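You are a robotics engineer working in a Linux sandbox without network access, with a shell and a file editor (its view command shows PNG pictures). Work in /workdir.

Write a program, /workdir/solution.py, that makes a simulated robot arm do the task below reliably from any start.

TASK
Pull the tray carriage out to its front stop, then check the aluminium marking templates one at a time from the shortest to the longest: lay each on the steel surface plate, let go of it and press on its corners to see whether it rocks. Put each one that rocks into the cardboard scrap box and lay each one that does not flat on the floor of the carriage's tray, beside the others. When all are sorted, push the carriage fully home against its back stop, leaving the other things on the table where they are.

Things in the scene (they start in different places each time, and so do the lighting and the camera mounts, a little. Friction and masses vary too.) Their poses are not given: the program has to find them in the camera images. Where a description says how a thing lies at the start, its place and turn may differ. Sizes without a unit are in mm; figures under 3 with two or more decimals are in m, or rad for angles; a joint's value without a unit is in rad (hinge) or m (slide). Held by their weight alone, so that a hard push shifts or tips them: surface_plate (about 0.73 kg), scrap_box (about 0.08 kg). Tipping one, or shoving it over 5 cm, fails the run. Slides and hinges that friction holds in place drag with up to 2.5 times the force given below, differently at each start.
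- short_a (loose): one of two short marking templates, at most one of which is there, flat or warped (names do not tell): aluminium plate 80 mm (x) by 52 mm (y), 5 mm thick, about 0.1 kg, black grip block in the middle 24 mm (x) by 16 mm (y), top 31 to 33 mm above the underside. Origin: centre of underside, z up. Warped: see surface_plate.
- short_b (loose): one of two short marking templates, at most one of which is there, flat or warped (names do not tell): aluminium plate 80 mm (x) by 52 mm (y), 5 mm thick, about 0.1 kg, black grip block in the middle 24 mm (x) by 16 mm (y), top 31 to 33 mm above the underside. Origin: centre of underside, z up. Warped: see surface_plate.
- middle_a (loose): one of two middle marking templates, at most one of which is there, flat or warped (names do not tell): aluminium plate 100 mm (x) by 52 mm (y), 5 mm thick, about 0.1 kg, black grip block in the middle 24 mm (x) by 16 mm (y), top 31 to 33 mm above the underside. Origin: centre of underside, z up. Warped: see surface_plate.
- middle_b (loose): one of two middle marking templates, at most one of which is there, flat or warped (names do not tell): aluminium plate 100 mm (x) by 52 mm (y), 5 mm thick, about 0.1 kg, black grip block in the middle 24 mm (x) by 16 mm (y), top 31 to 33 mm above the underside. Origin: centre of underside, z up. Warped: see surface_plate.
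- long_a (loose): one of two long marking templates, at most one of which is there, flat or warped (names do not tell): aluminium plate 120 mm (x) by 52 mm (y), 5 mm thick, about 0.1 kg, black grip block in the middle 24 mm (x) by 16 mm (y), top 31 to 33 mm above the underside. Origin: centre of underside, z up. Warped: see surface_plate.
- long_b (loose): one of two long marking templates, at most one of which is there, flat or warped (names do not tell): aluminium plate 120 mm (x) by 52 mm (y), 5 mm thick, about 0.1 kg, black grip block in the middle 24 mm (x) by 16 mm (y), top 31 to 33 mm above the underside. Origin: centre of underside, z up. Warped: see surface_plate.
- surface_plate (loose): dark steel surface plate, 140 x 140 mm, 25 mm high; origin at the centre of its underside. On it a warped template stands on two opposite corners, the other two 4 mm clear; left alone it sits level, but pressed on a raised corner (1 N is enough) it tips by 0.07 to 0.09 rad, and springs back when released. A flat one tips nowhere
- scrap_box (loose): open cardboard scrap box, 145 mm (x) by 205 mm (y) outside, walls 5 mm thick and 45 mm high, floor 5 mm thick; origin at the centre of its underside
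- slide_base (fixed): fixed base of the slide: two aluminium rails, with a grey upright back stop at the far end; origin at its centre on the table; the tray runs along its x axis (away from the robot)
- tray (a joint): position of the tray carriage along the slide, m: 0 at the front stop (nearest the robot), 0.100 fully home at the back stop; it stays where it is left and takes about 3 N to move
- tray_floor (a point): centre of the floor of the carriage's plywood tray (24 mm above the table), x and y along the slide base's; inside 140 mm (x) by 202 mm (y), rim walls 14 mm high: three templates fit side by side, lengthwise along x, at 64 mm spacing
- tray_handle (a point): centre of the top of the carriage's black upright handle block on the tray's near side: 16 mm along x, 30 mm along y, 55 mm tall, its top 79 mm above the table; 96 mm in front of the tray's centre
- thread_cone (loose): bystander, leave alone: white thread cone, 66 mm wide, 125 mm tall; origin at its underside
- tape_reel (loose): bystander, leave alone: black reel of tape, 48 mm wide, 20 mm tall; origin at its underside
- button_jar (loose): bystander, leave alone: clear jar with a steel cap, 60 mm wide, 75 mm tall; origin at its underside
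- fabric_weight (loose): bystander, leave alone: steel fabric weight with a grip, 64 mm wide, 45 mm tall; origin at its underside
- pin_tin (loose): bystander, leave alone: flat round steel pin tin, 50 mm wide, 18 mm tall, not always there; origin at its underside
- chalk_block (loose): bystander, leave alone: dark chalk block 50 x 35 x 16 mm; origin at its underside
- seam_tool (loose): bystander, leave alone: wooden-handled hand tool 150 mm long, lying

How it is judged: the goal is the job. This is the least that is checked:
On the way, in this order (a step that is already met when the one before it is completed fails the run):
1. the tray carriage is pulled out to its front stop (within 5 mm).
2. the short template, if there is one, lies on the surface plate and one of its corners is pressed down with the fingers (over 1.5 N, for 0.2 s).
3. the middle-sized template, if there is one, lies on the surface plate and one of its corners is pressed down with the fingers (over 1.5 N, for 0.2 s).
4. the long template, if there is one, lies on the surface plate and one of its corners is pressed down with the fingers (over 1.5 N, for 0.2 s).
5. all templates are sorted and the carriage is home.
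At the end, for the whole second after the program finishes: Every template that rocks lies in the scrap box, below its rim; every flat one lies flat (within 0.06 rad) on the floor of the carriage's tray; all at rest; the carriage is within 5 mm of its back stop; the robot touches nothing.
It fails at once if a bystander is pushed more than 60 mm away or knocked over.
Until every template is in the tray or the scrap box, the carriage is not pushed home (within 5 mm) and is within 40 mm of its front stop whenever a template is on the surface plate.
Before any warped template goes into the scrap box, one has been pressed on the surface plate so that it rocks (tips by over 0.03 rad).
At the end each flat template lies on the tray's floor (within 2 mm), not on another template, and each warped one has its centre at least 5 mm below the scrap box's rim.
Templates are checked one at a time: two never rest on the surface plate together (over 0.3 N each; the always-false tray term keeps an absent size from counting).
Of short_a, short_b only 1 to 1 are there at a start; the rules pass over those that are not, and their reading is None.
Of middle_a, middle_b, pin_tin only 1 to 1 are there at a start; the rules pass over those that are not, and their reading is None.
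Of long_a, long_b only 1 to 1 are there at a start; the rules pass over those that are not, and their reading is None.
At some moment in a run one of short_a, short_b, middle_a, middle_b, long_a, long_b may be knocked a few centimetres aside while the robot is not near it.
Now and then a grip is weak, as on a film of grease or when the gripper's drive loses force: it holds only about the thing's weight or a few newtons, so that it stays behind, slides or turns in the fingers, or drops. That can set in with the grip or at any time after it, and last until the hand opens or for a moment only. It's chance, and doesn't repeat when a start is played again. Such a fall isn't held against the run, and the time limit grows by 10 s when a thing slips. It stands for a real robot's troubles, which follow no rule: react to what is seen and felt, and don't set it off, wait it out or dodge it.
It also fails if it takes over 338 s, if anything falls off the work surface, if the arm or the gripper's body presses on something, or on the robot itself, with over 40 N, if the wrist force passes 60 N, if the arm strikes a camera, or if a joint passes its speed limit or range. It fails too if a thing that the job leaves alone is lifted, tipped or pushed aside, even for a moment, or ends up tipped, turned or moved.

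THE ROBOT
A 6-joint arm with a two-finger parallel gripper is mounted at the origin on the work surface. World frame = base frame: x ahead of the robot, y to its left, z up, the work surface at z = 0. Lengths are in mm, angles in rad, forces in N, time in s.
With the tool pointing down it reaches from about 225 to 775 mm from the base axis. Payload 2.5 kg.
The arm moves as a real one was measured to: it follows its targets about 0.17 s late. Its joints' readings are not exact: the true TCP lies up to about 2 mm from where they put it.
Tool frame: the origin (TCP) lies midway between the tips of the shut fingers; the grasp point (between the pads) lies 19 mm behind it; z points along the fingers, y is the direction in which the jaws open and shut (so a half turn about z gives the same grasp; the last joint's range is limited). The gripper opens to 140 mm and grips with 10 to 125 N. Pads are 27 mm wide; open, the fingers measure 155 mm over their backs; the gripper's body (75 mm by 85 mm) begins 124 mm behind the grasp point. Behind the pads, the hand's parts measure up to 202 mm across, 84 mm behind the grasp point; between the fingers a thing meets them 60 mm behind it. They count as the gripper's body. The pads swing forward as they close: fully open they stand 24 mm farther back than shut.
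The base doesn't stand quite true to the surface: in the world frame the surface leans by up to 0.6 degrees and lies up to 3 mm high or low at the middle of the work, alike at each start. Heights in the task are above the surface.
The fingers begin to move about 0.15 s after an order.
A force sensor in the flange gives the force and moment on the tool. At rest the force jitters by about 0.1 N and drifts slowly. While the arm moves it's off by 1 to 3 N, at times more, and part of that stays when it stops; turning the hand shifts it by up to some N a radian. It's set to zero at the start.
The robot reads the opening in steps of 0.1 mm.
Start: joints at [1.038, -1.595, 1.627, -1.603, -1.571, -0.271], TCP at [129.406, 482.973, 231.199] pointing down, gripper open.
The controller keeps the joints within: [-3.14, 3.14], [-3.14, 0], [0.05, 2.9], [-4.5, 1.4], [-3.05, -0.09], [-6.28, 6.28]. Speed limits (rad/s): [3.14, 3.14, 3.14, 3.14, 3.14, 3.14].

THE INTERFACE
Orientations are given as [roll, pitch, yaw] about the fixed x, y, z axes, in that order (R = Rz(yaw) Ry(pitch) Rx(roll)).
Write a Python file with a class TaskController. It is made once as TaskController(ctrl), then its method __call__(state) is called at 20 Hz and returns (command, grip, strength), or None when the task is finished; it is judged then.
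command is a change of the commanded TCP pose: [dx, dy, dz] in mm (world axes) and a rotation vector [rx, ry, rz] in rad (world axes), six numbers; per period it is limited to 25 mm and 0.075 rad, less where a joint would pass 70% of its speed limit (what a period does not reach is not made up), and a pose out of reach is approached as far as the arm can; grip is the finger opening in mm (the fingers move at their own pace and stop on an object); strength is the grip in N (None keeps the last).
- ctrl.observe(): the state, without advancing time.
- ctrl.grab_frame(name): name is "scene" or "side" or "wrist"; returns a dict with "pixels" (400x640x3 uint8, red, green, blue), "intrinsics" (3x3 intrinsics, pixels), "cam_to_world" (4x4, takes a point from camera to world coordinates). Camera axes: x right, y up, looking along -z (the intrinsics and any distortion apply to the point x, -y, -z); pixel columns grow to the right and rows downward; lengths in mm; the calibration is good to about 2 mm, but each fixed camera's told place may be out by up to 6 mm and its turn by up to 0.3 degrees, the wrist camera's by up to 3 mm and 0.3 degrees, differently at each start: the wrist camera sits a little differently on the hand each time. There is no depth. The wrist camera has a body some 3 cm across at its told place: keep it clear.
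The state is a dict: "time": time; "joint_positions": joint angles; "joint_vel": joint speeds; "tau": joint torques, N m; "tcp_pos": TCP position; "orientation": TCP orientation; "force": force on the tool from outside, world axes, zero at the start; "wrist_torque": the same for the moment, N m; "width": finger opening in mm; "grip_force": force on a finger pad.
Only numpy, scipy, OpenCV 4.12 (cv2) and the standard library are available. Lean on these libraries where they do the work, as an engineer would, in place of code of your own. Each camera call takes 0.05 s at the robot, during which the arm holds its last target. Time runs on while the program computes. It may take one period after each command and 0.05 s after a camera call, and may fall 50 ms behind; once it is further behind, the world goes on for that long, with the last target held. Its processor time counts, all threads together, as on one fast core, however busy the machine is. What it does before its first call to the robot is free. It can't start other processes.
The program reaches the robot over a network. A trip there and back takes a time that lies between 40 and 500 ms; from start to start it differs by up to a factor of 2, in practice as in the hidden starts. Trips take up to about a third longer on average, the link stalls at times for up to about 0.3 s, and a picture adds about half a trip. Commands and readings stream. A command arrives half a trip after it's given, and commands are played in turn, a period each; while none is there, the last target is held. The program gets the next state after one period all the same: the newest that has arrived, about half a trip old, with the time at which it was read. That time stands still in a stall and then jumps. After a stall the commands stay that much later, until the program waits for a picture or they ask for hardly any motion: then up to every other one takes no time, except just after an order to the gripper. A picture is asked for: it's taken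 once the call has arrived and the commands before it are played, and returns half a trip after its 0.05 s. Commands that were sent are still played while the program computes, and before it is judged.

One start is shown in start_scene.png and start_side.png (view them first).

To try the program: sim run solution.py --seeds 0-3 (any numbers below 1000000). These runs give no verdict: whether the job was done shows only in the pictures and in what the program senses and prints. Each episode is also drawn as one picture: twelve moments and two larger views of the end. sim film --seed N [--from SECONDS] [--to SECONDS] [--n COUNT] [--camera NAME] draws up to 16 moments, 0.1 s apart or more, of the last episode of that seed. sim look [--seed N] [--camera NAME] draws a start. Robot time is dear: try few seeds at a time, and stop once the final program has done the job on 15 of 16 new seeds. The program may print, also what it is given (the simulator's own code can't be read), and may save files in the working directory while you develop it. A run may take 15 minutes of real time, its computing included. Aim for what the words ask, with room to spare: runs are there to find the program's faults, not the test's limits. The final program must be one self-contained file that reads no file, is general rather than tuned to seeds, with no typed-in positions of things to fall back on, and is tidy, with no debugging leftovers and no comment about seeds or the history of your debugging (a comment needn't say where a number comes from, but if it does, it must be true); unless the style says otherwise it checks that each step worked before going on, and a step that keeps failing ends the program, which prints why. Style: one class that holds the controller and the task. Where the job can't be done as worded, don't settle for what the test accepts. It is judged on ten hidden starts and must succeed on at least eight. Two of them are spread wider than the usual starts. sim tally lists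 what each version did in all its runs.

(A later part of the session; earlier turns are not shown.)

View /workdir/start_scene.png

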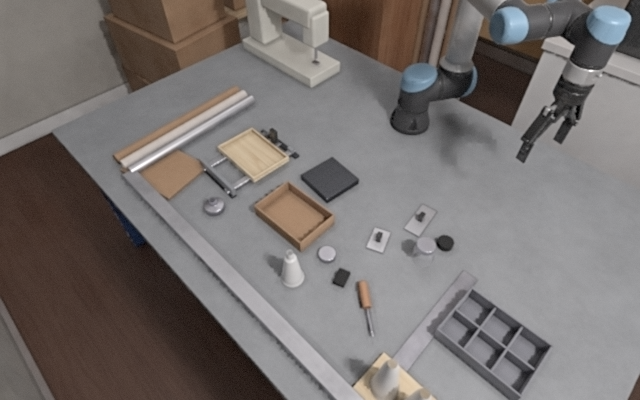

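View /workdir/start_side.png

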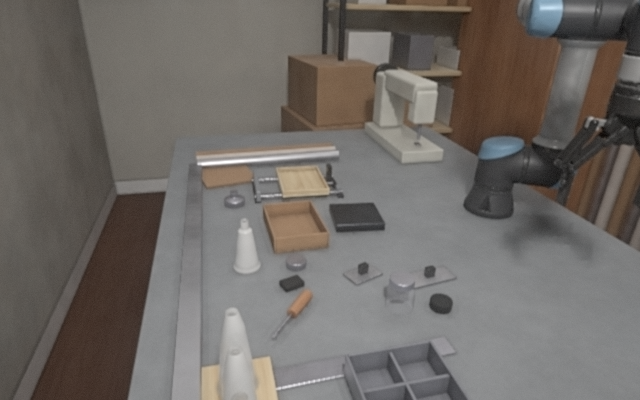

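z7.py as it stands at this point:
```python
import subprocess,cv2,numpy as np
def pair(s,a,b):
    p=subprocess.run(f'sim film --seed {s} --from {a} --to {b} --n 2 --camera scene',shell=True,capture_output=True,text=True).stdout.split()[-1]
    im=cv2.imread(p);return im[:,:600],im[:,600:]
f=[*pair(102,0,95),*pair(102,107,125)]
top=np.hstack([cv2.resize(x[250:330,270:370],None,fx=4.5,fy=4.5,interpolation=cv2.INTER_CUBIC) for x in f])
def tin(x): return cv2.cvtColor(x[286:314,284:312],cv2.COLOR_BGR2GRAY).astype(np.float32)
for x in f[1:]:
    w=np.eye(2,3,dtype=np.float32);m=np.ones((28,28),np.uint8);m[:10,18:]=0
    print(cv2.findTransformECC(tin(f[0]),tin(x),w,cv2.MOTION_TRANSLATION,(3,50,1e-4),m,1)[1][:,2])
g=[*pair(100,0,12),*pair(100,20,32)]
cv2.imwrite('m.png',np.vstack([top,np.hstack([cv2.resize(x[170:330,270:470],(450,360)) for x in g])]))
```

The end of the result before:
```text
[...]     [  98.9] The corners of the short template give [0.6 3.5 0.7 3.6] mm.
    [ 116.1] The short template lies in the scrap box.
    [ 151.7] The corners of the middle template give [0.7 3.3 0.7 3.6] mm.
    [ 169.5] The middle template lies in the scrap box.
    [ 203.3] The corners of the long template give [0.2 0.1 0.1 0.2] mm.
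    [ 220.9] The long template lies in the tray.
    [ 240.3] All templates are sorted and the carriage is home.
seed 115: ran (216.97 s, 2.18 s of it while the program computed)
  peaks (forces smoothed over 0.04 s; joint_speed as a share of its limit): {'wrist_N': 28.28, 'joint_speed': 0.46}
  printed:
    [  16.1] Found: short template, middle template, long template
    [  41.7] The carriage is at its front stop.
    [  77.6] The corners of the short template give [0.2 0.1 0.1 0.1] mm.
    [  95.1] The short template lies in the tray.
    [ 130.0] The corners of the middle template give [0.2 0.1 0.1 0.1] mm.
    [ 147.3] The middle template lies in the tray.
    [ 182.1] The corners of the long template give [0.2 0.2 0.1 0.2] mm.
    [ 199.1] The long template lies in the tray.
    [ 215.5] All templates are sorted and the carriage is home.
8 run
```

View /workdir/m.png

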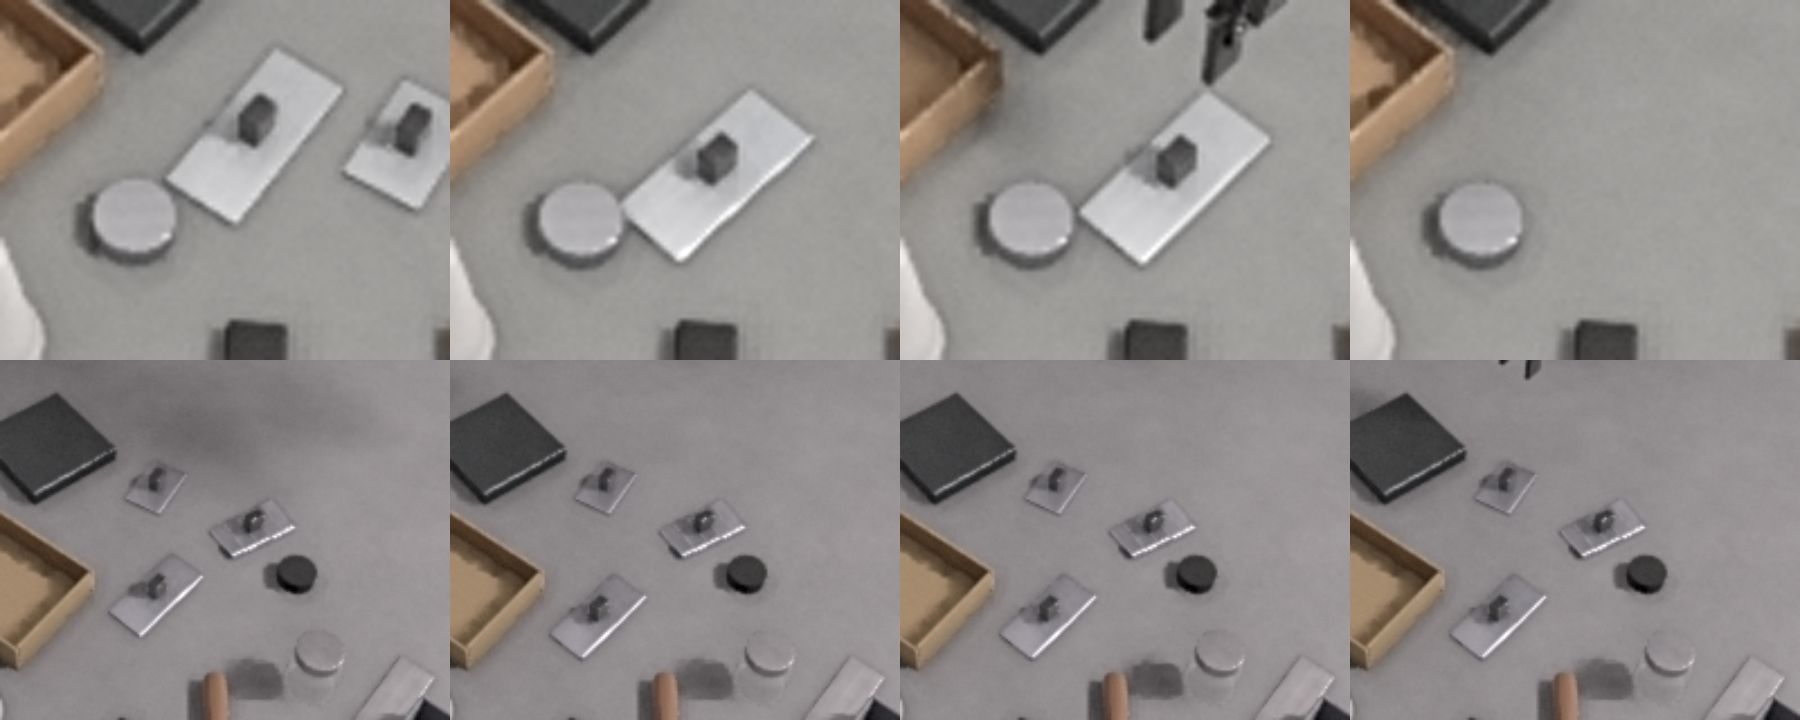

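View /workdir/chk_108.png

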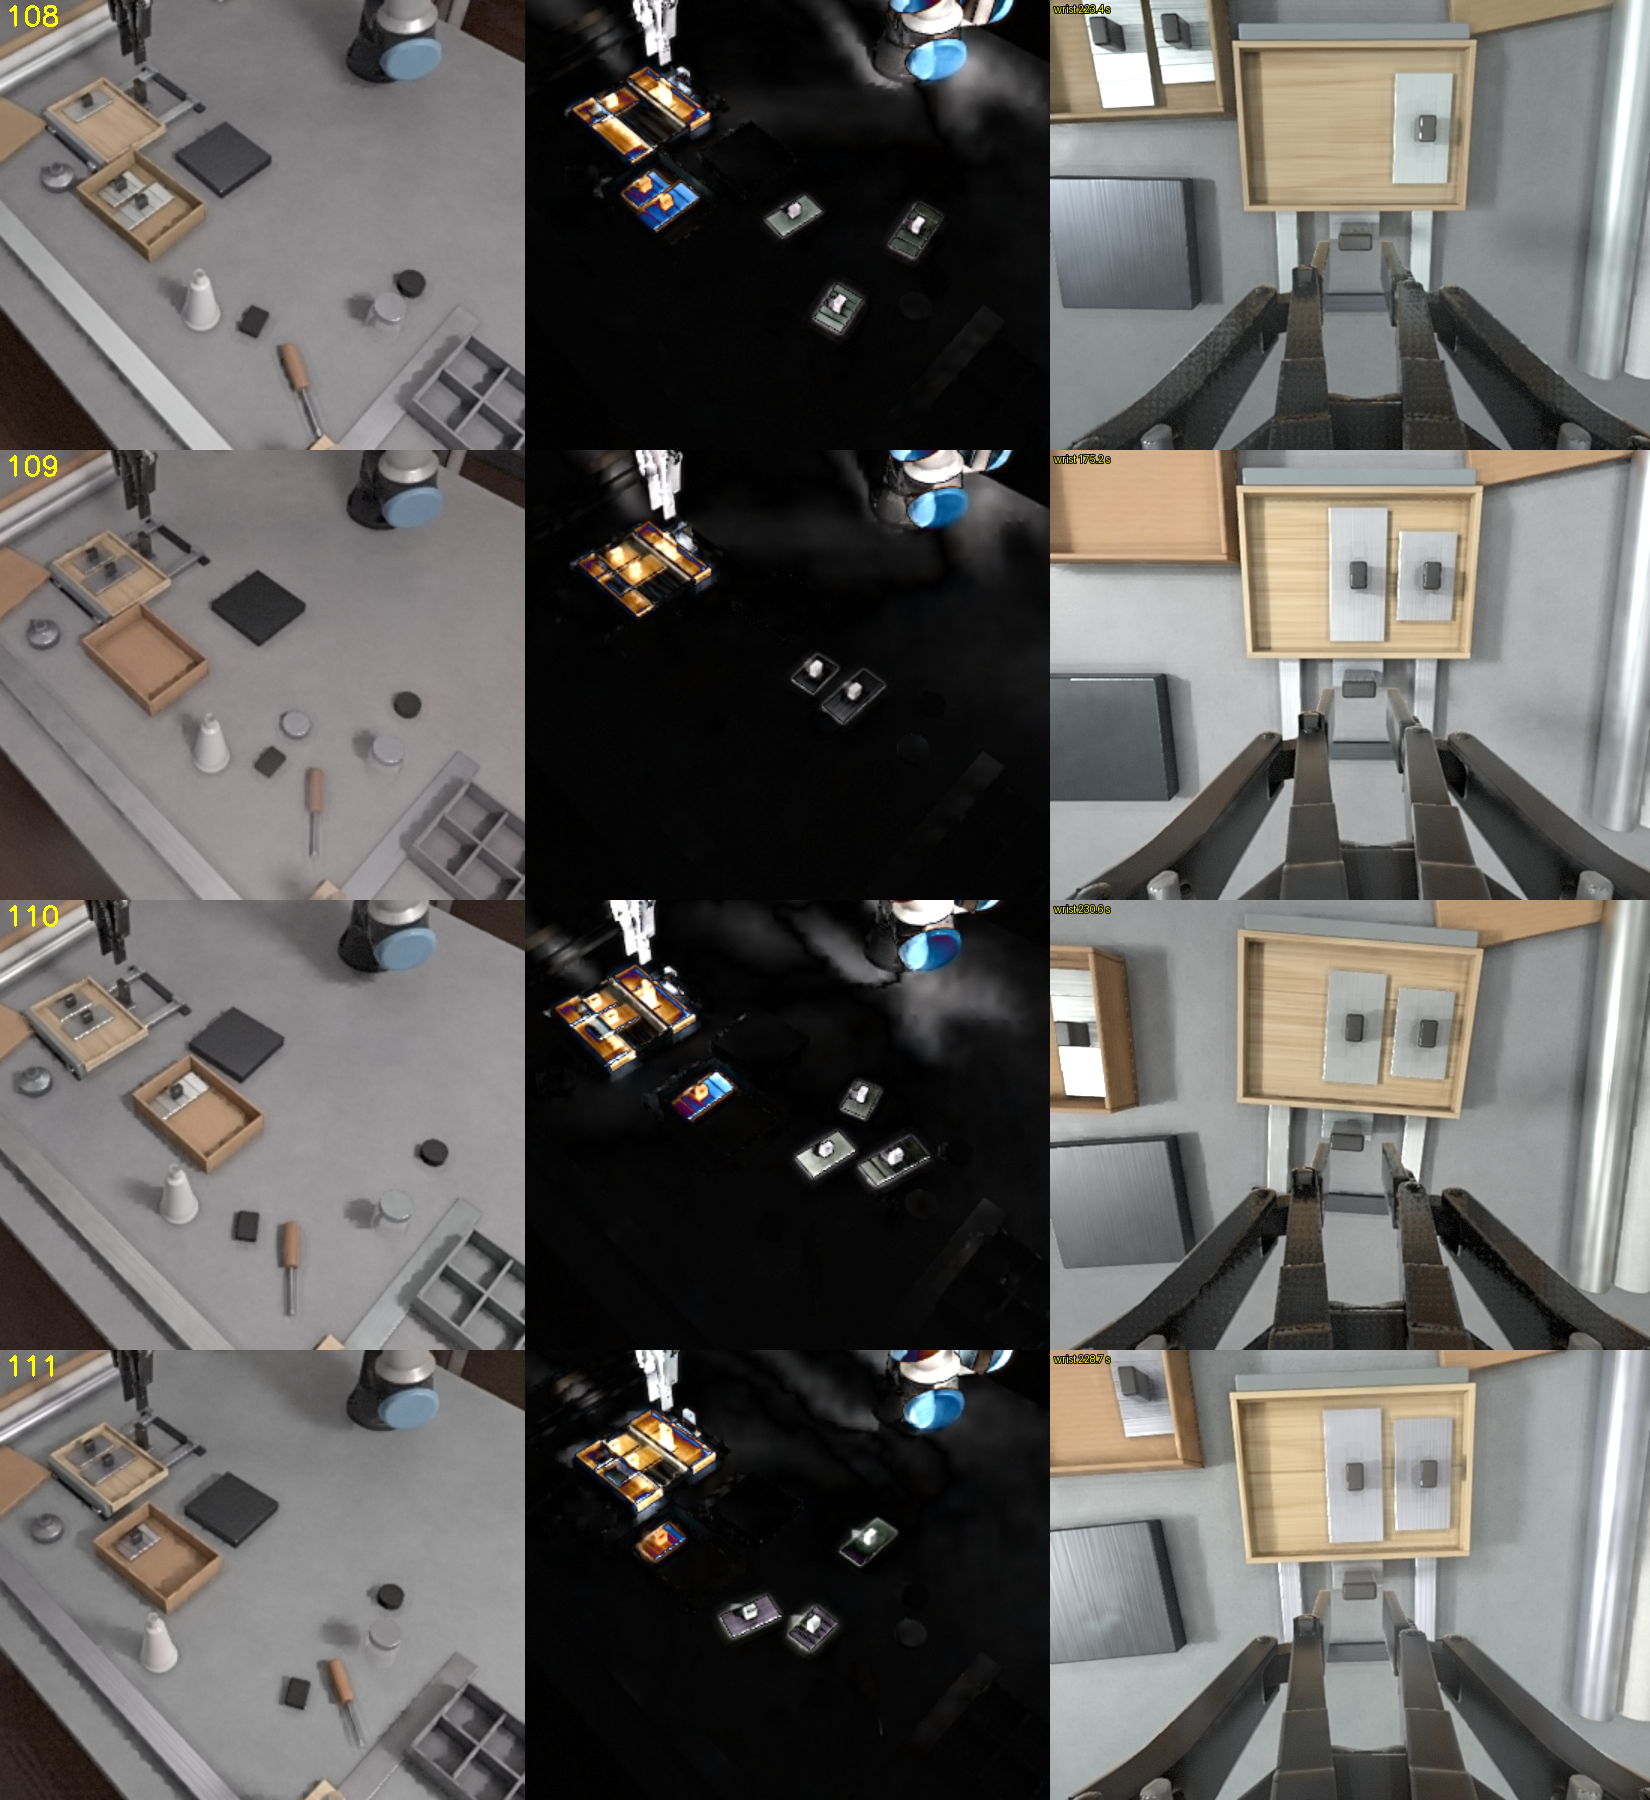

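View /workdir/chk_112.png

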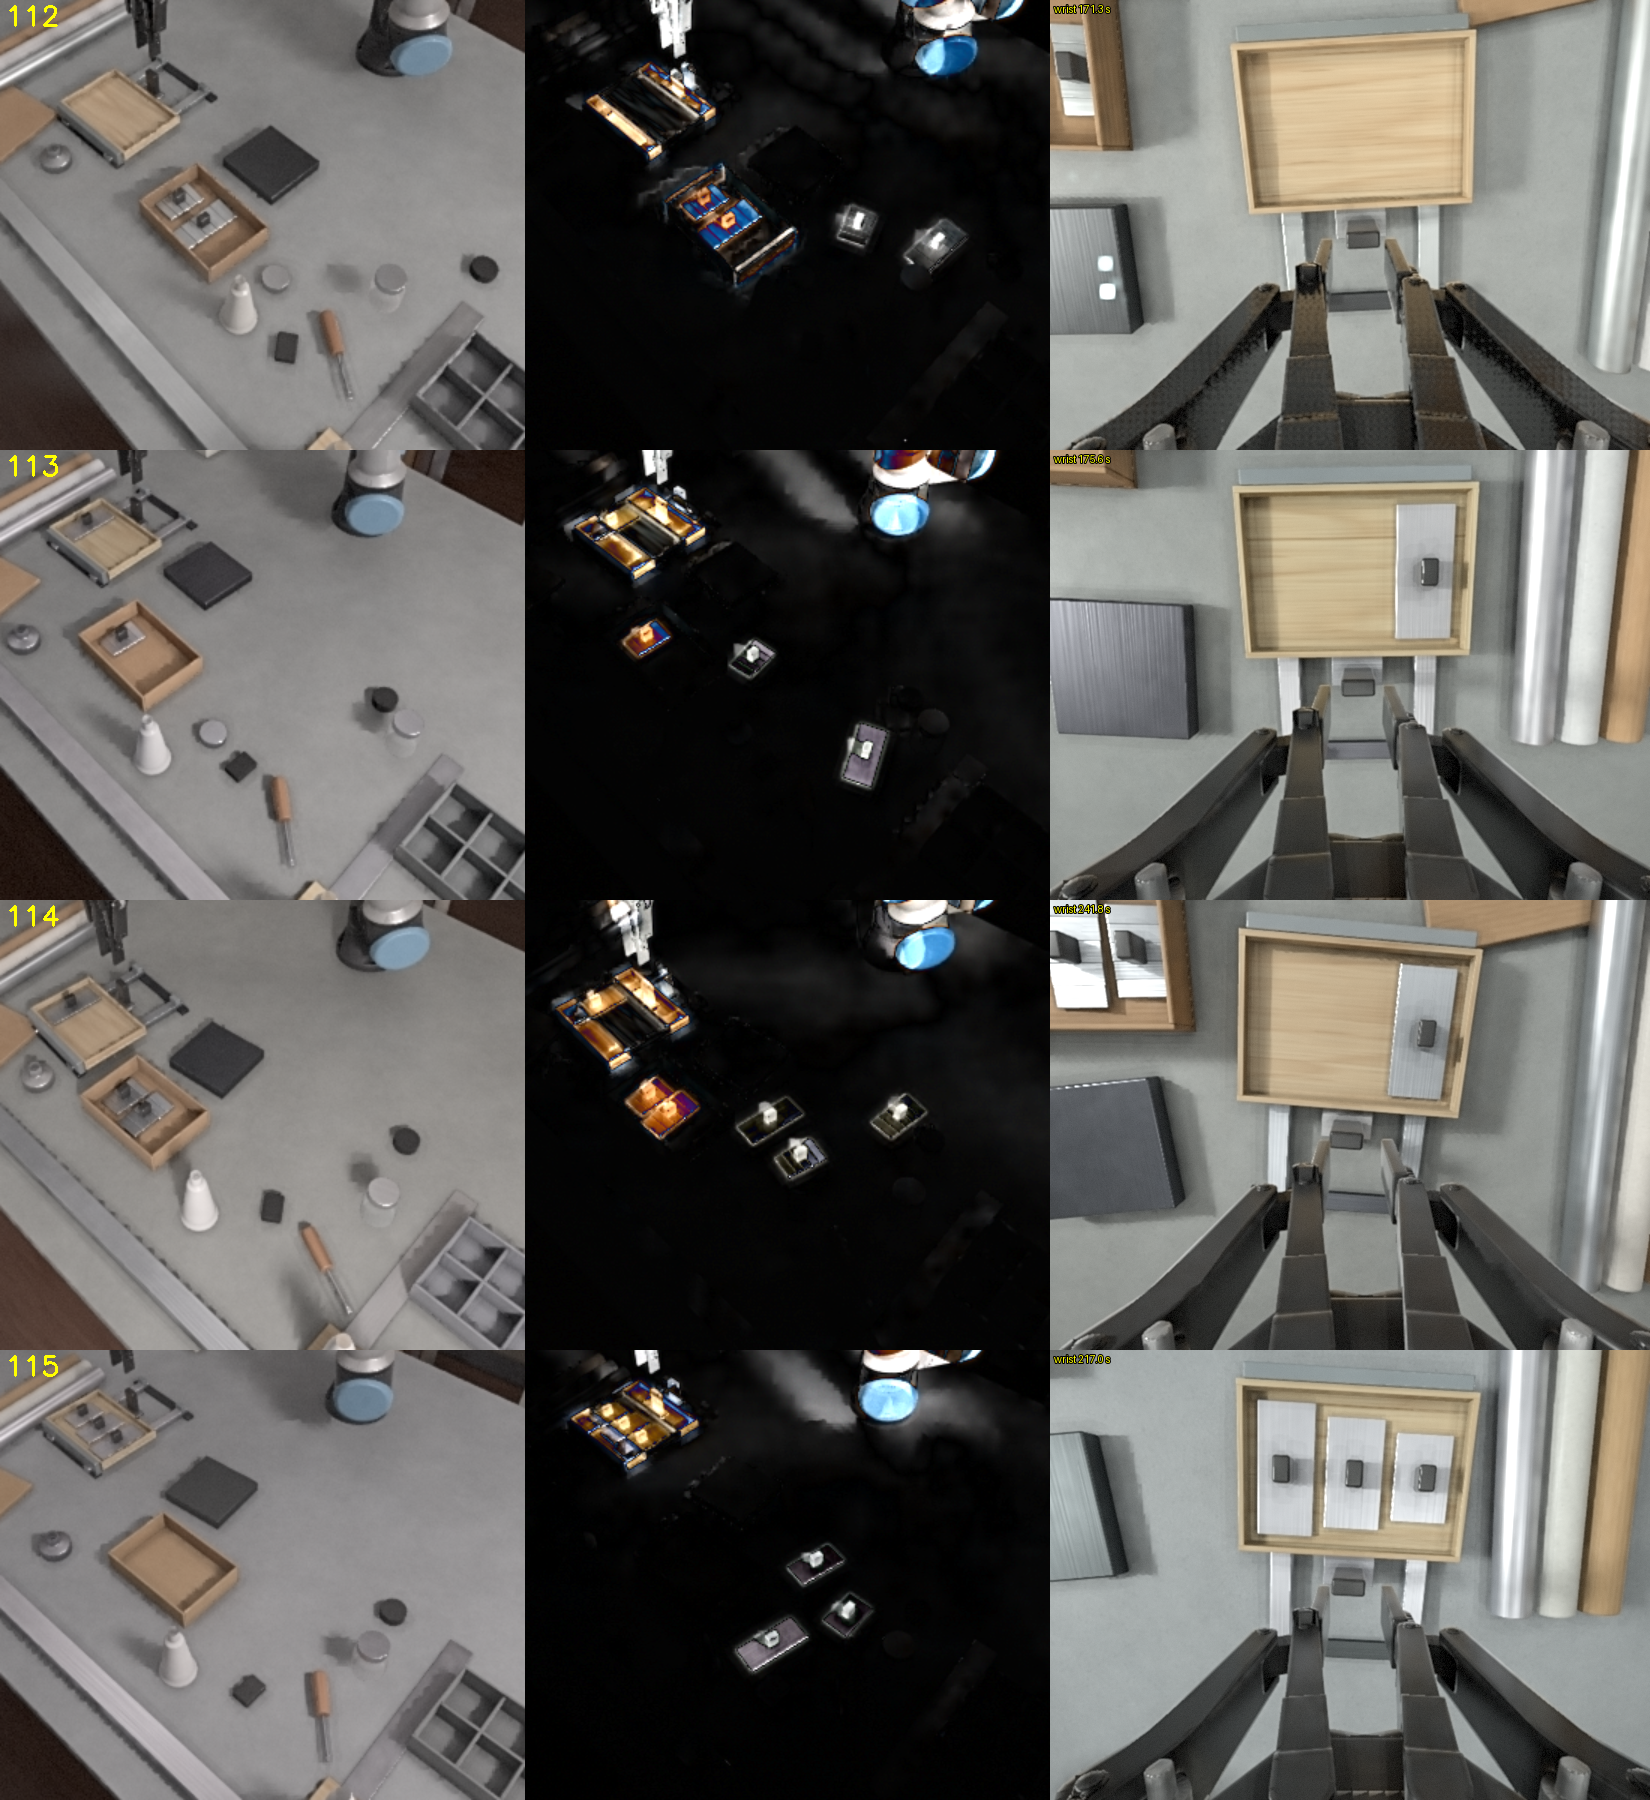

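```bash
cd /workdir; cat > z8.py <<'E'
import subprocess,cv2,numpy as np
def pair(s,a,b):
    p=subprocess.run(f'sim film --seed {s} --from {a} --to {b} --n 2 --camera scene',shell=True,capture_output=True,text=True).stdout.split()[-1]
    im=cv2.imread(p);return [(im[:,:600],a,s),(im[:,600:],b,s)]
rows=[]
for L in (pair(112,0,45)+pair(112,83,101),pair(112,120,137)+pair(112,153,171),pair(114,0,12)+pair(114,20,37),pair(110,0,90)+pair(110,100,112)):
    rows.append(np.hstack([cv2.putText(cv2.resize(x[170:330,230:470],(480,320)),f'{s} t={t}',(5,20),0,.7,(0,255,255),2) for x,t,s in L]))
    print([round(float(np.abs(x[255:285,280:300].astype(float)-L[0][0][255:285,280:300]).mean()),1) for x,_,_ in L])
cv2.imwrite('m.png',np.vstack(rows))
E
python3 z8.py; sim tally | tail -25
```

View /workdir/m.png

```text
[0.0, 0.2, 2.0, 4.6]
[0.0, 1.6, 18.6, 18.4]
[0.0, 1.4, 2.1, 1.9]
[0.0, 1.4, 2.4, 20.9]
versions 1-1: 1 runs
version 2, probe1.py: 6 runs, on seeds 0-5; peak wrist force 38 N, highest fall 0 mm, largest shift of a thing to be left alone 0 mm
version 3, probe2.py: 6 runs, on seeds 8-13; peak wrist force 2 N, highest fall 0 mm, largest shift of a thing to be left alone 63 mm
version 4, dev.py: 1 runs, on seeds 0; peak wrist force 7 N, highest fall 0 mm, largest shift of a thing to be left alone 0 mm
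version 5, dev.py: 1 runs, on seeds 0; peak wrist force 66 N, highest fall 0 mm, largest shift of a thing to be left alone 0 mm
version 6, dev.py: 1 runs, on seeds 0; peak wrist force 26 N, highest fall 0 mm, largest shift of a thing to be left alone 0 mm
version 7, dev.py: 3 runs, on seeds 1-3; peak wrist force 28 N, highest fall 1 mm, largest shift of a thing to be left alone 9 mm
version 8, dev.py: 4 runs, on seeds 0,4,9,12; peak wrist force 33 N, highest fall 1 mm, largest shift of a thing to be left alone 63 mm
version 9, dev.py: 4 runs, on seeds 2,8,14,20; peak wrist force 37 N, highest fall 60 mm, largest shift of a thing to be left alone 1 mm
version 10, dev.py: 4 runs, on seeds 5,19,27,29; peak wrist force 62 N, highest fall 0 mm, largest shift of a thing to be left alone 0 mm
version 11, dev.py: 4 runs, on seeds 2-3,11,29; peak wrist force 33 N, highest fall 64 mm, largest shift of a thing to be left alone 8 mm
version 12, dev.py: 1 runs, on seeds 2; peak wrist force 34 N, highest fall 0 mm, largest shift of a thing to be left alone 3 mm
version 13, solution.py as it stands: 16 runs, on seeds 100-115; peak wrist force 34 N, highest fall 58 mm, largest shift of a thing to be left alone 3 mm
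```

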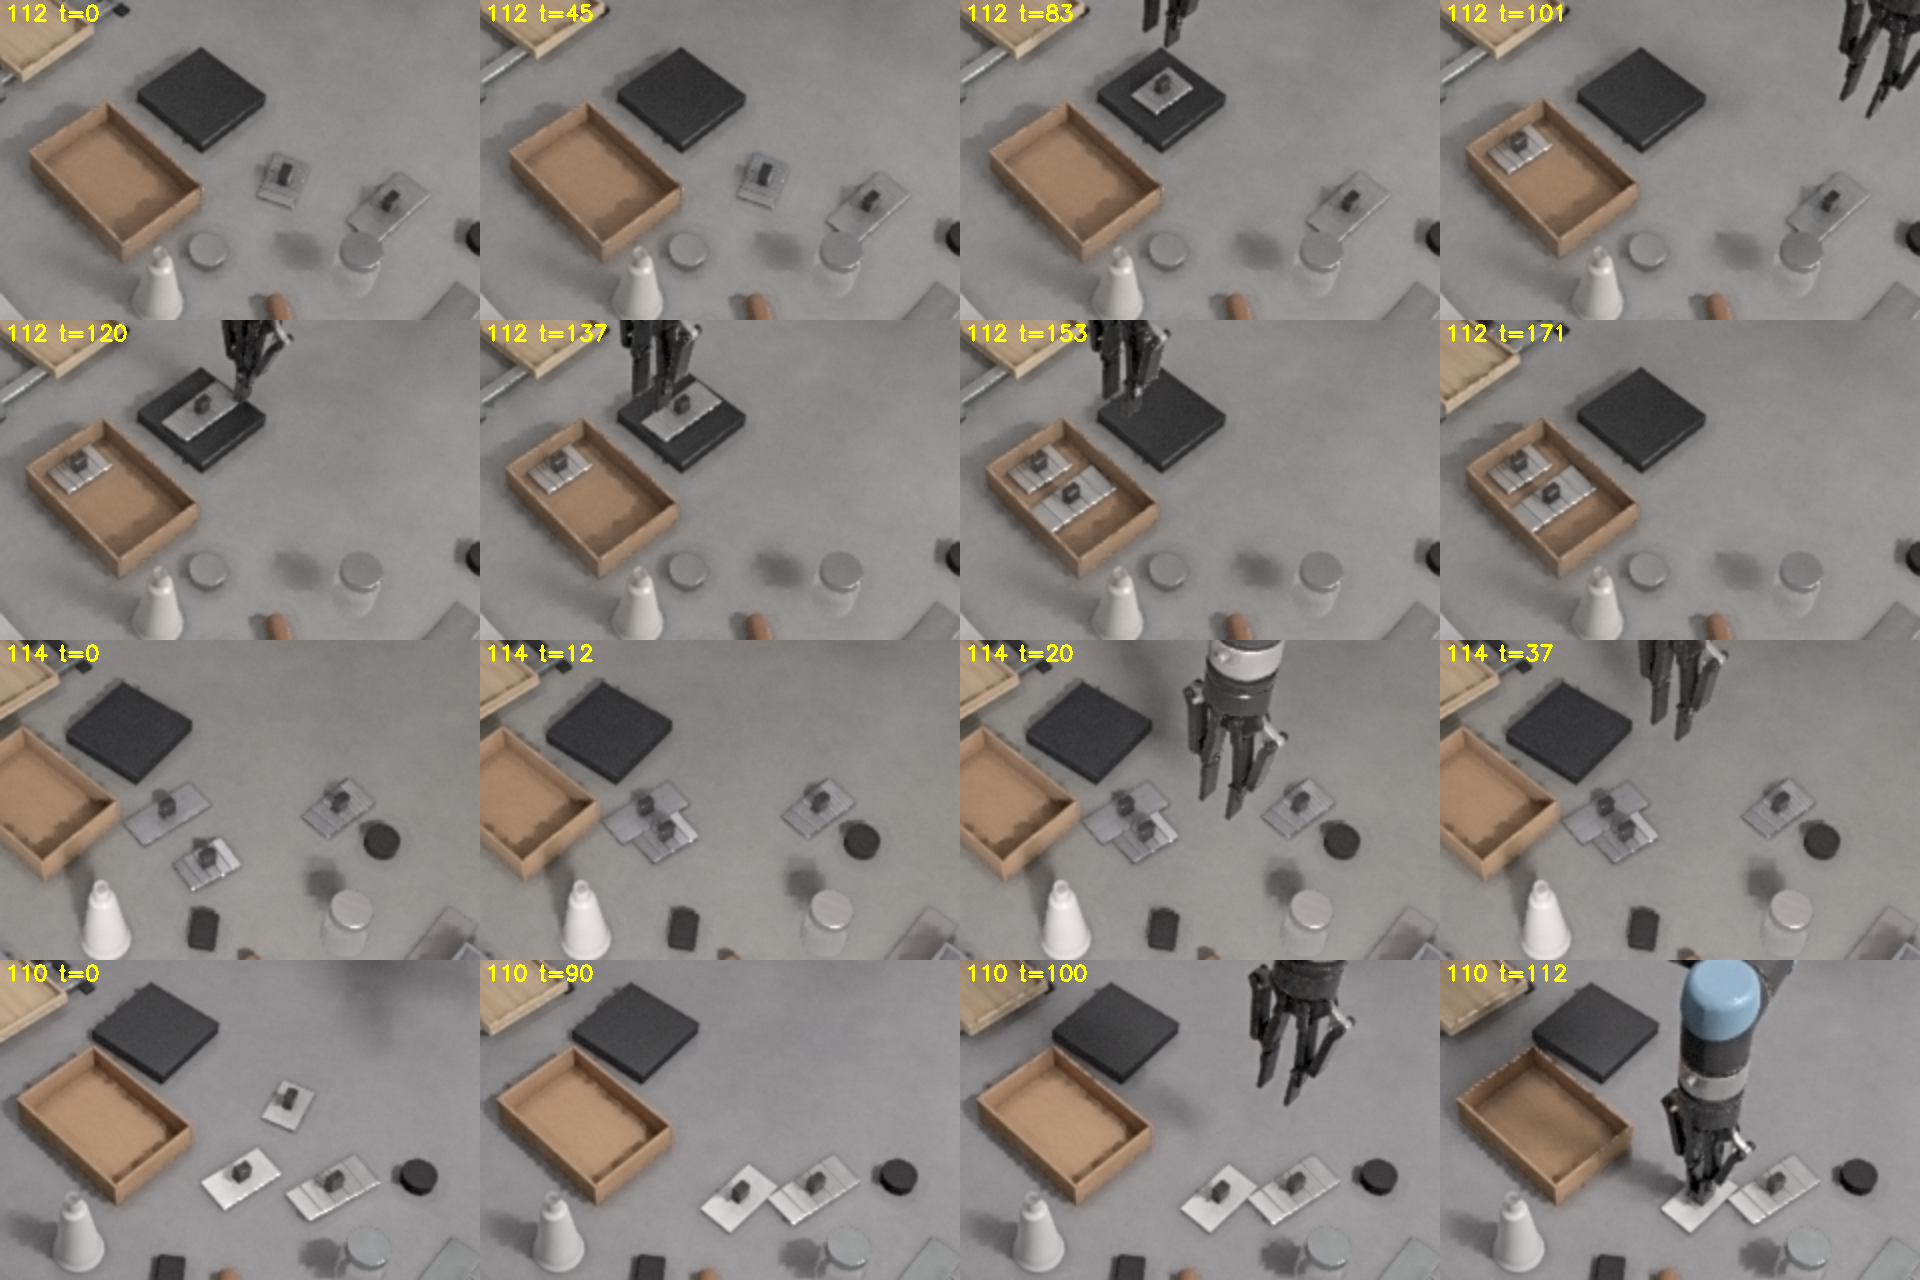

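```bash
cd /workdir; cat > z9.py <<'E'
import subprocess,cv2,numpy as np
def pair(s,a,b):
    p=subprocess.run(f'sim film --seed {s} --from {a} --to {b} --n 2 --camera scene',shell=True,capture_output=True,text=True).stdout.split()[-1]
    im=cv2.imread(p);return [(im[:,:600],a,s),(im[:,600:],b,s)]
rows=[]
for L,c in ((pair(112,83,98)+pair(112,99.5,101),np.s_[170:330,230:470]),(pair(9,0,2)+pair(9,10,219),np.s_[170:410,150:510]),(pair(12,0,2)+pair(12,10,215),np.s_[170:410,150:510])):
    rows.append(np.hstack([cv2.putText(cv2.resize(x[c],(480,320)),f'{s} t={t}',(5,20),0,.7,(0,255,255),2) for x,t,s in L]))
    print([round(float(np.abs(x[255:285,290:320].astype(float)-L[0][0][255:285,290:320]).mean()),1) for x,_,_ in L])
cv2.imwrite('m.png',np.vstack(rows))
E
python3 z9.py
```

View /workdir/m.png

```text
[0.0, 6.4, 4.3, 10.4]
[0.0, 0.7, 3.2, 2.8]
[0.0, 1.0, 1.1, 1.4]
```

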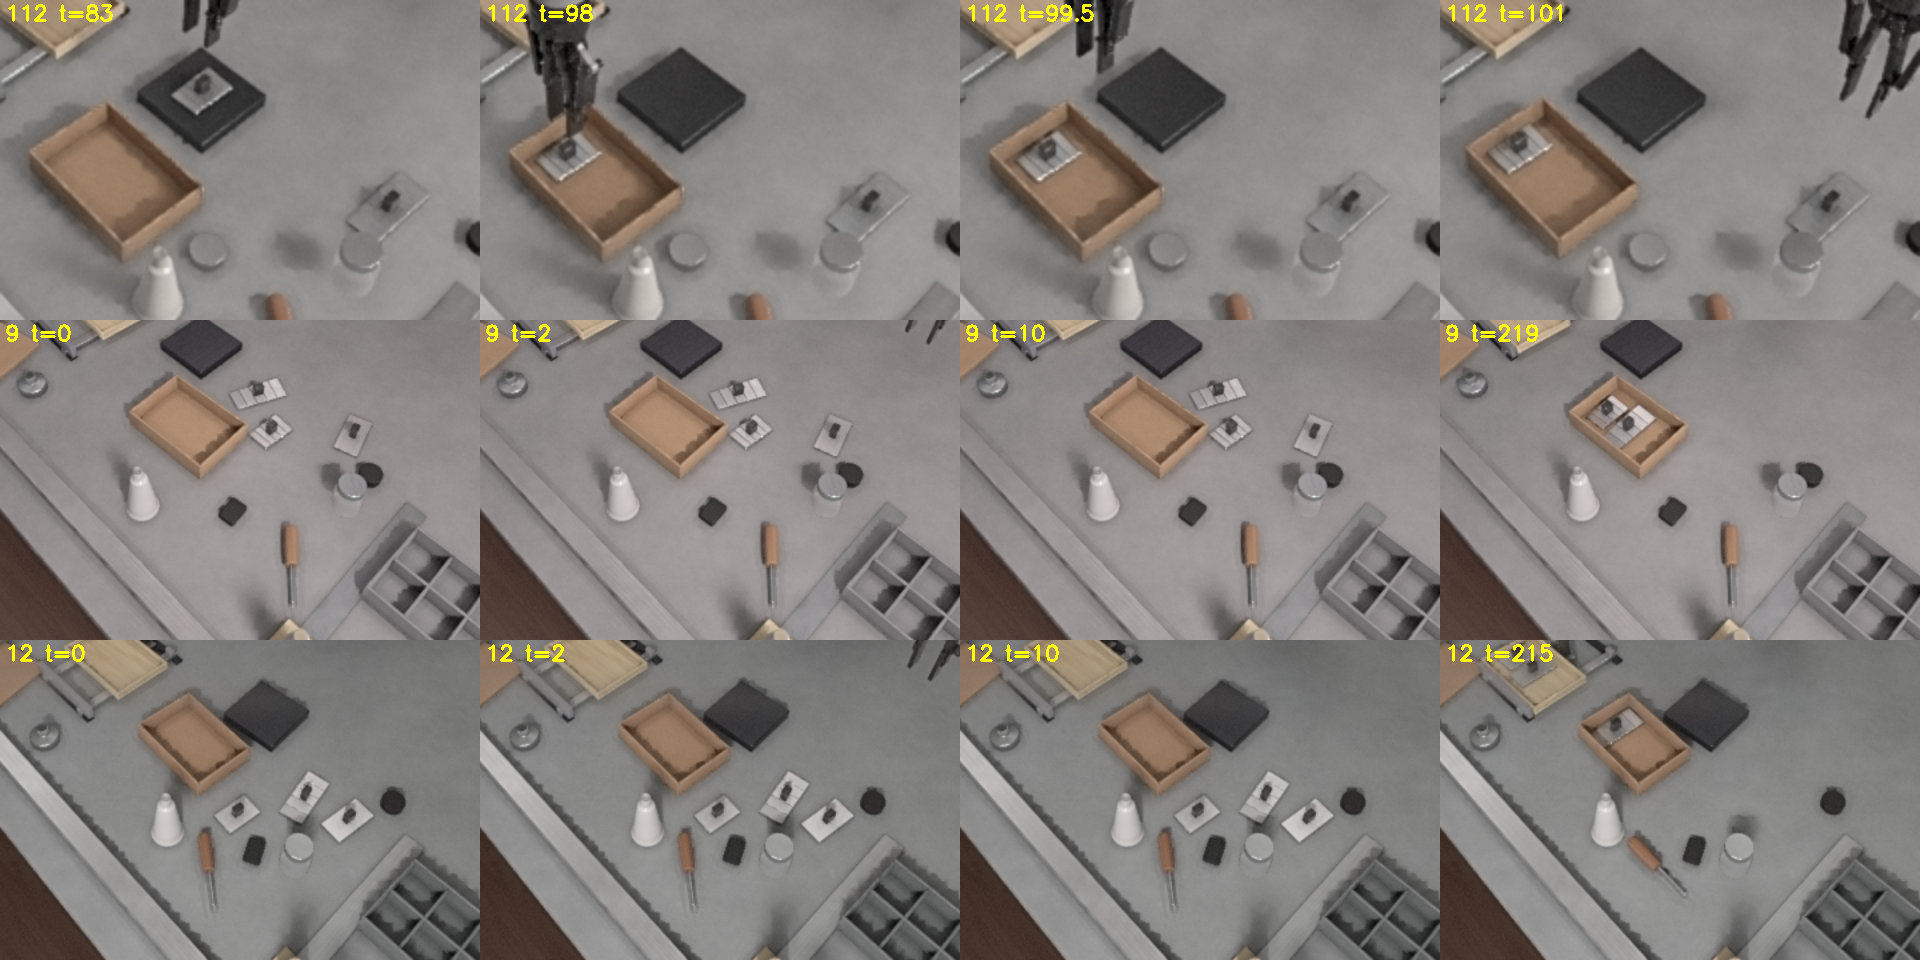

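```bash
cd /workdir; mkdir -p dev; for f in *.py m.png m2.png chk_*.png data; do [ "$f" != solution.py ] && mv "$f" dev/; done; rm -rf __pycache__; ls; grep -n -i -E "seed|debug|pickle|open\(" solution.py; grep -c '^class ' solution.py; sim tally | tail -1
```

```text
dev
pics
solution.py
start_scene.png
start_side.png
1
version 13, solution.py as it stands: 16 runs, on seeds 100-115; peak wrist force 34 N, highest fall 58 mm, largest shift of a thing to be left alone 3 mm
```

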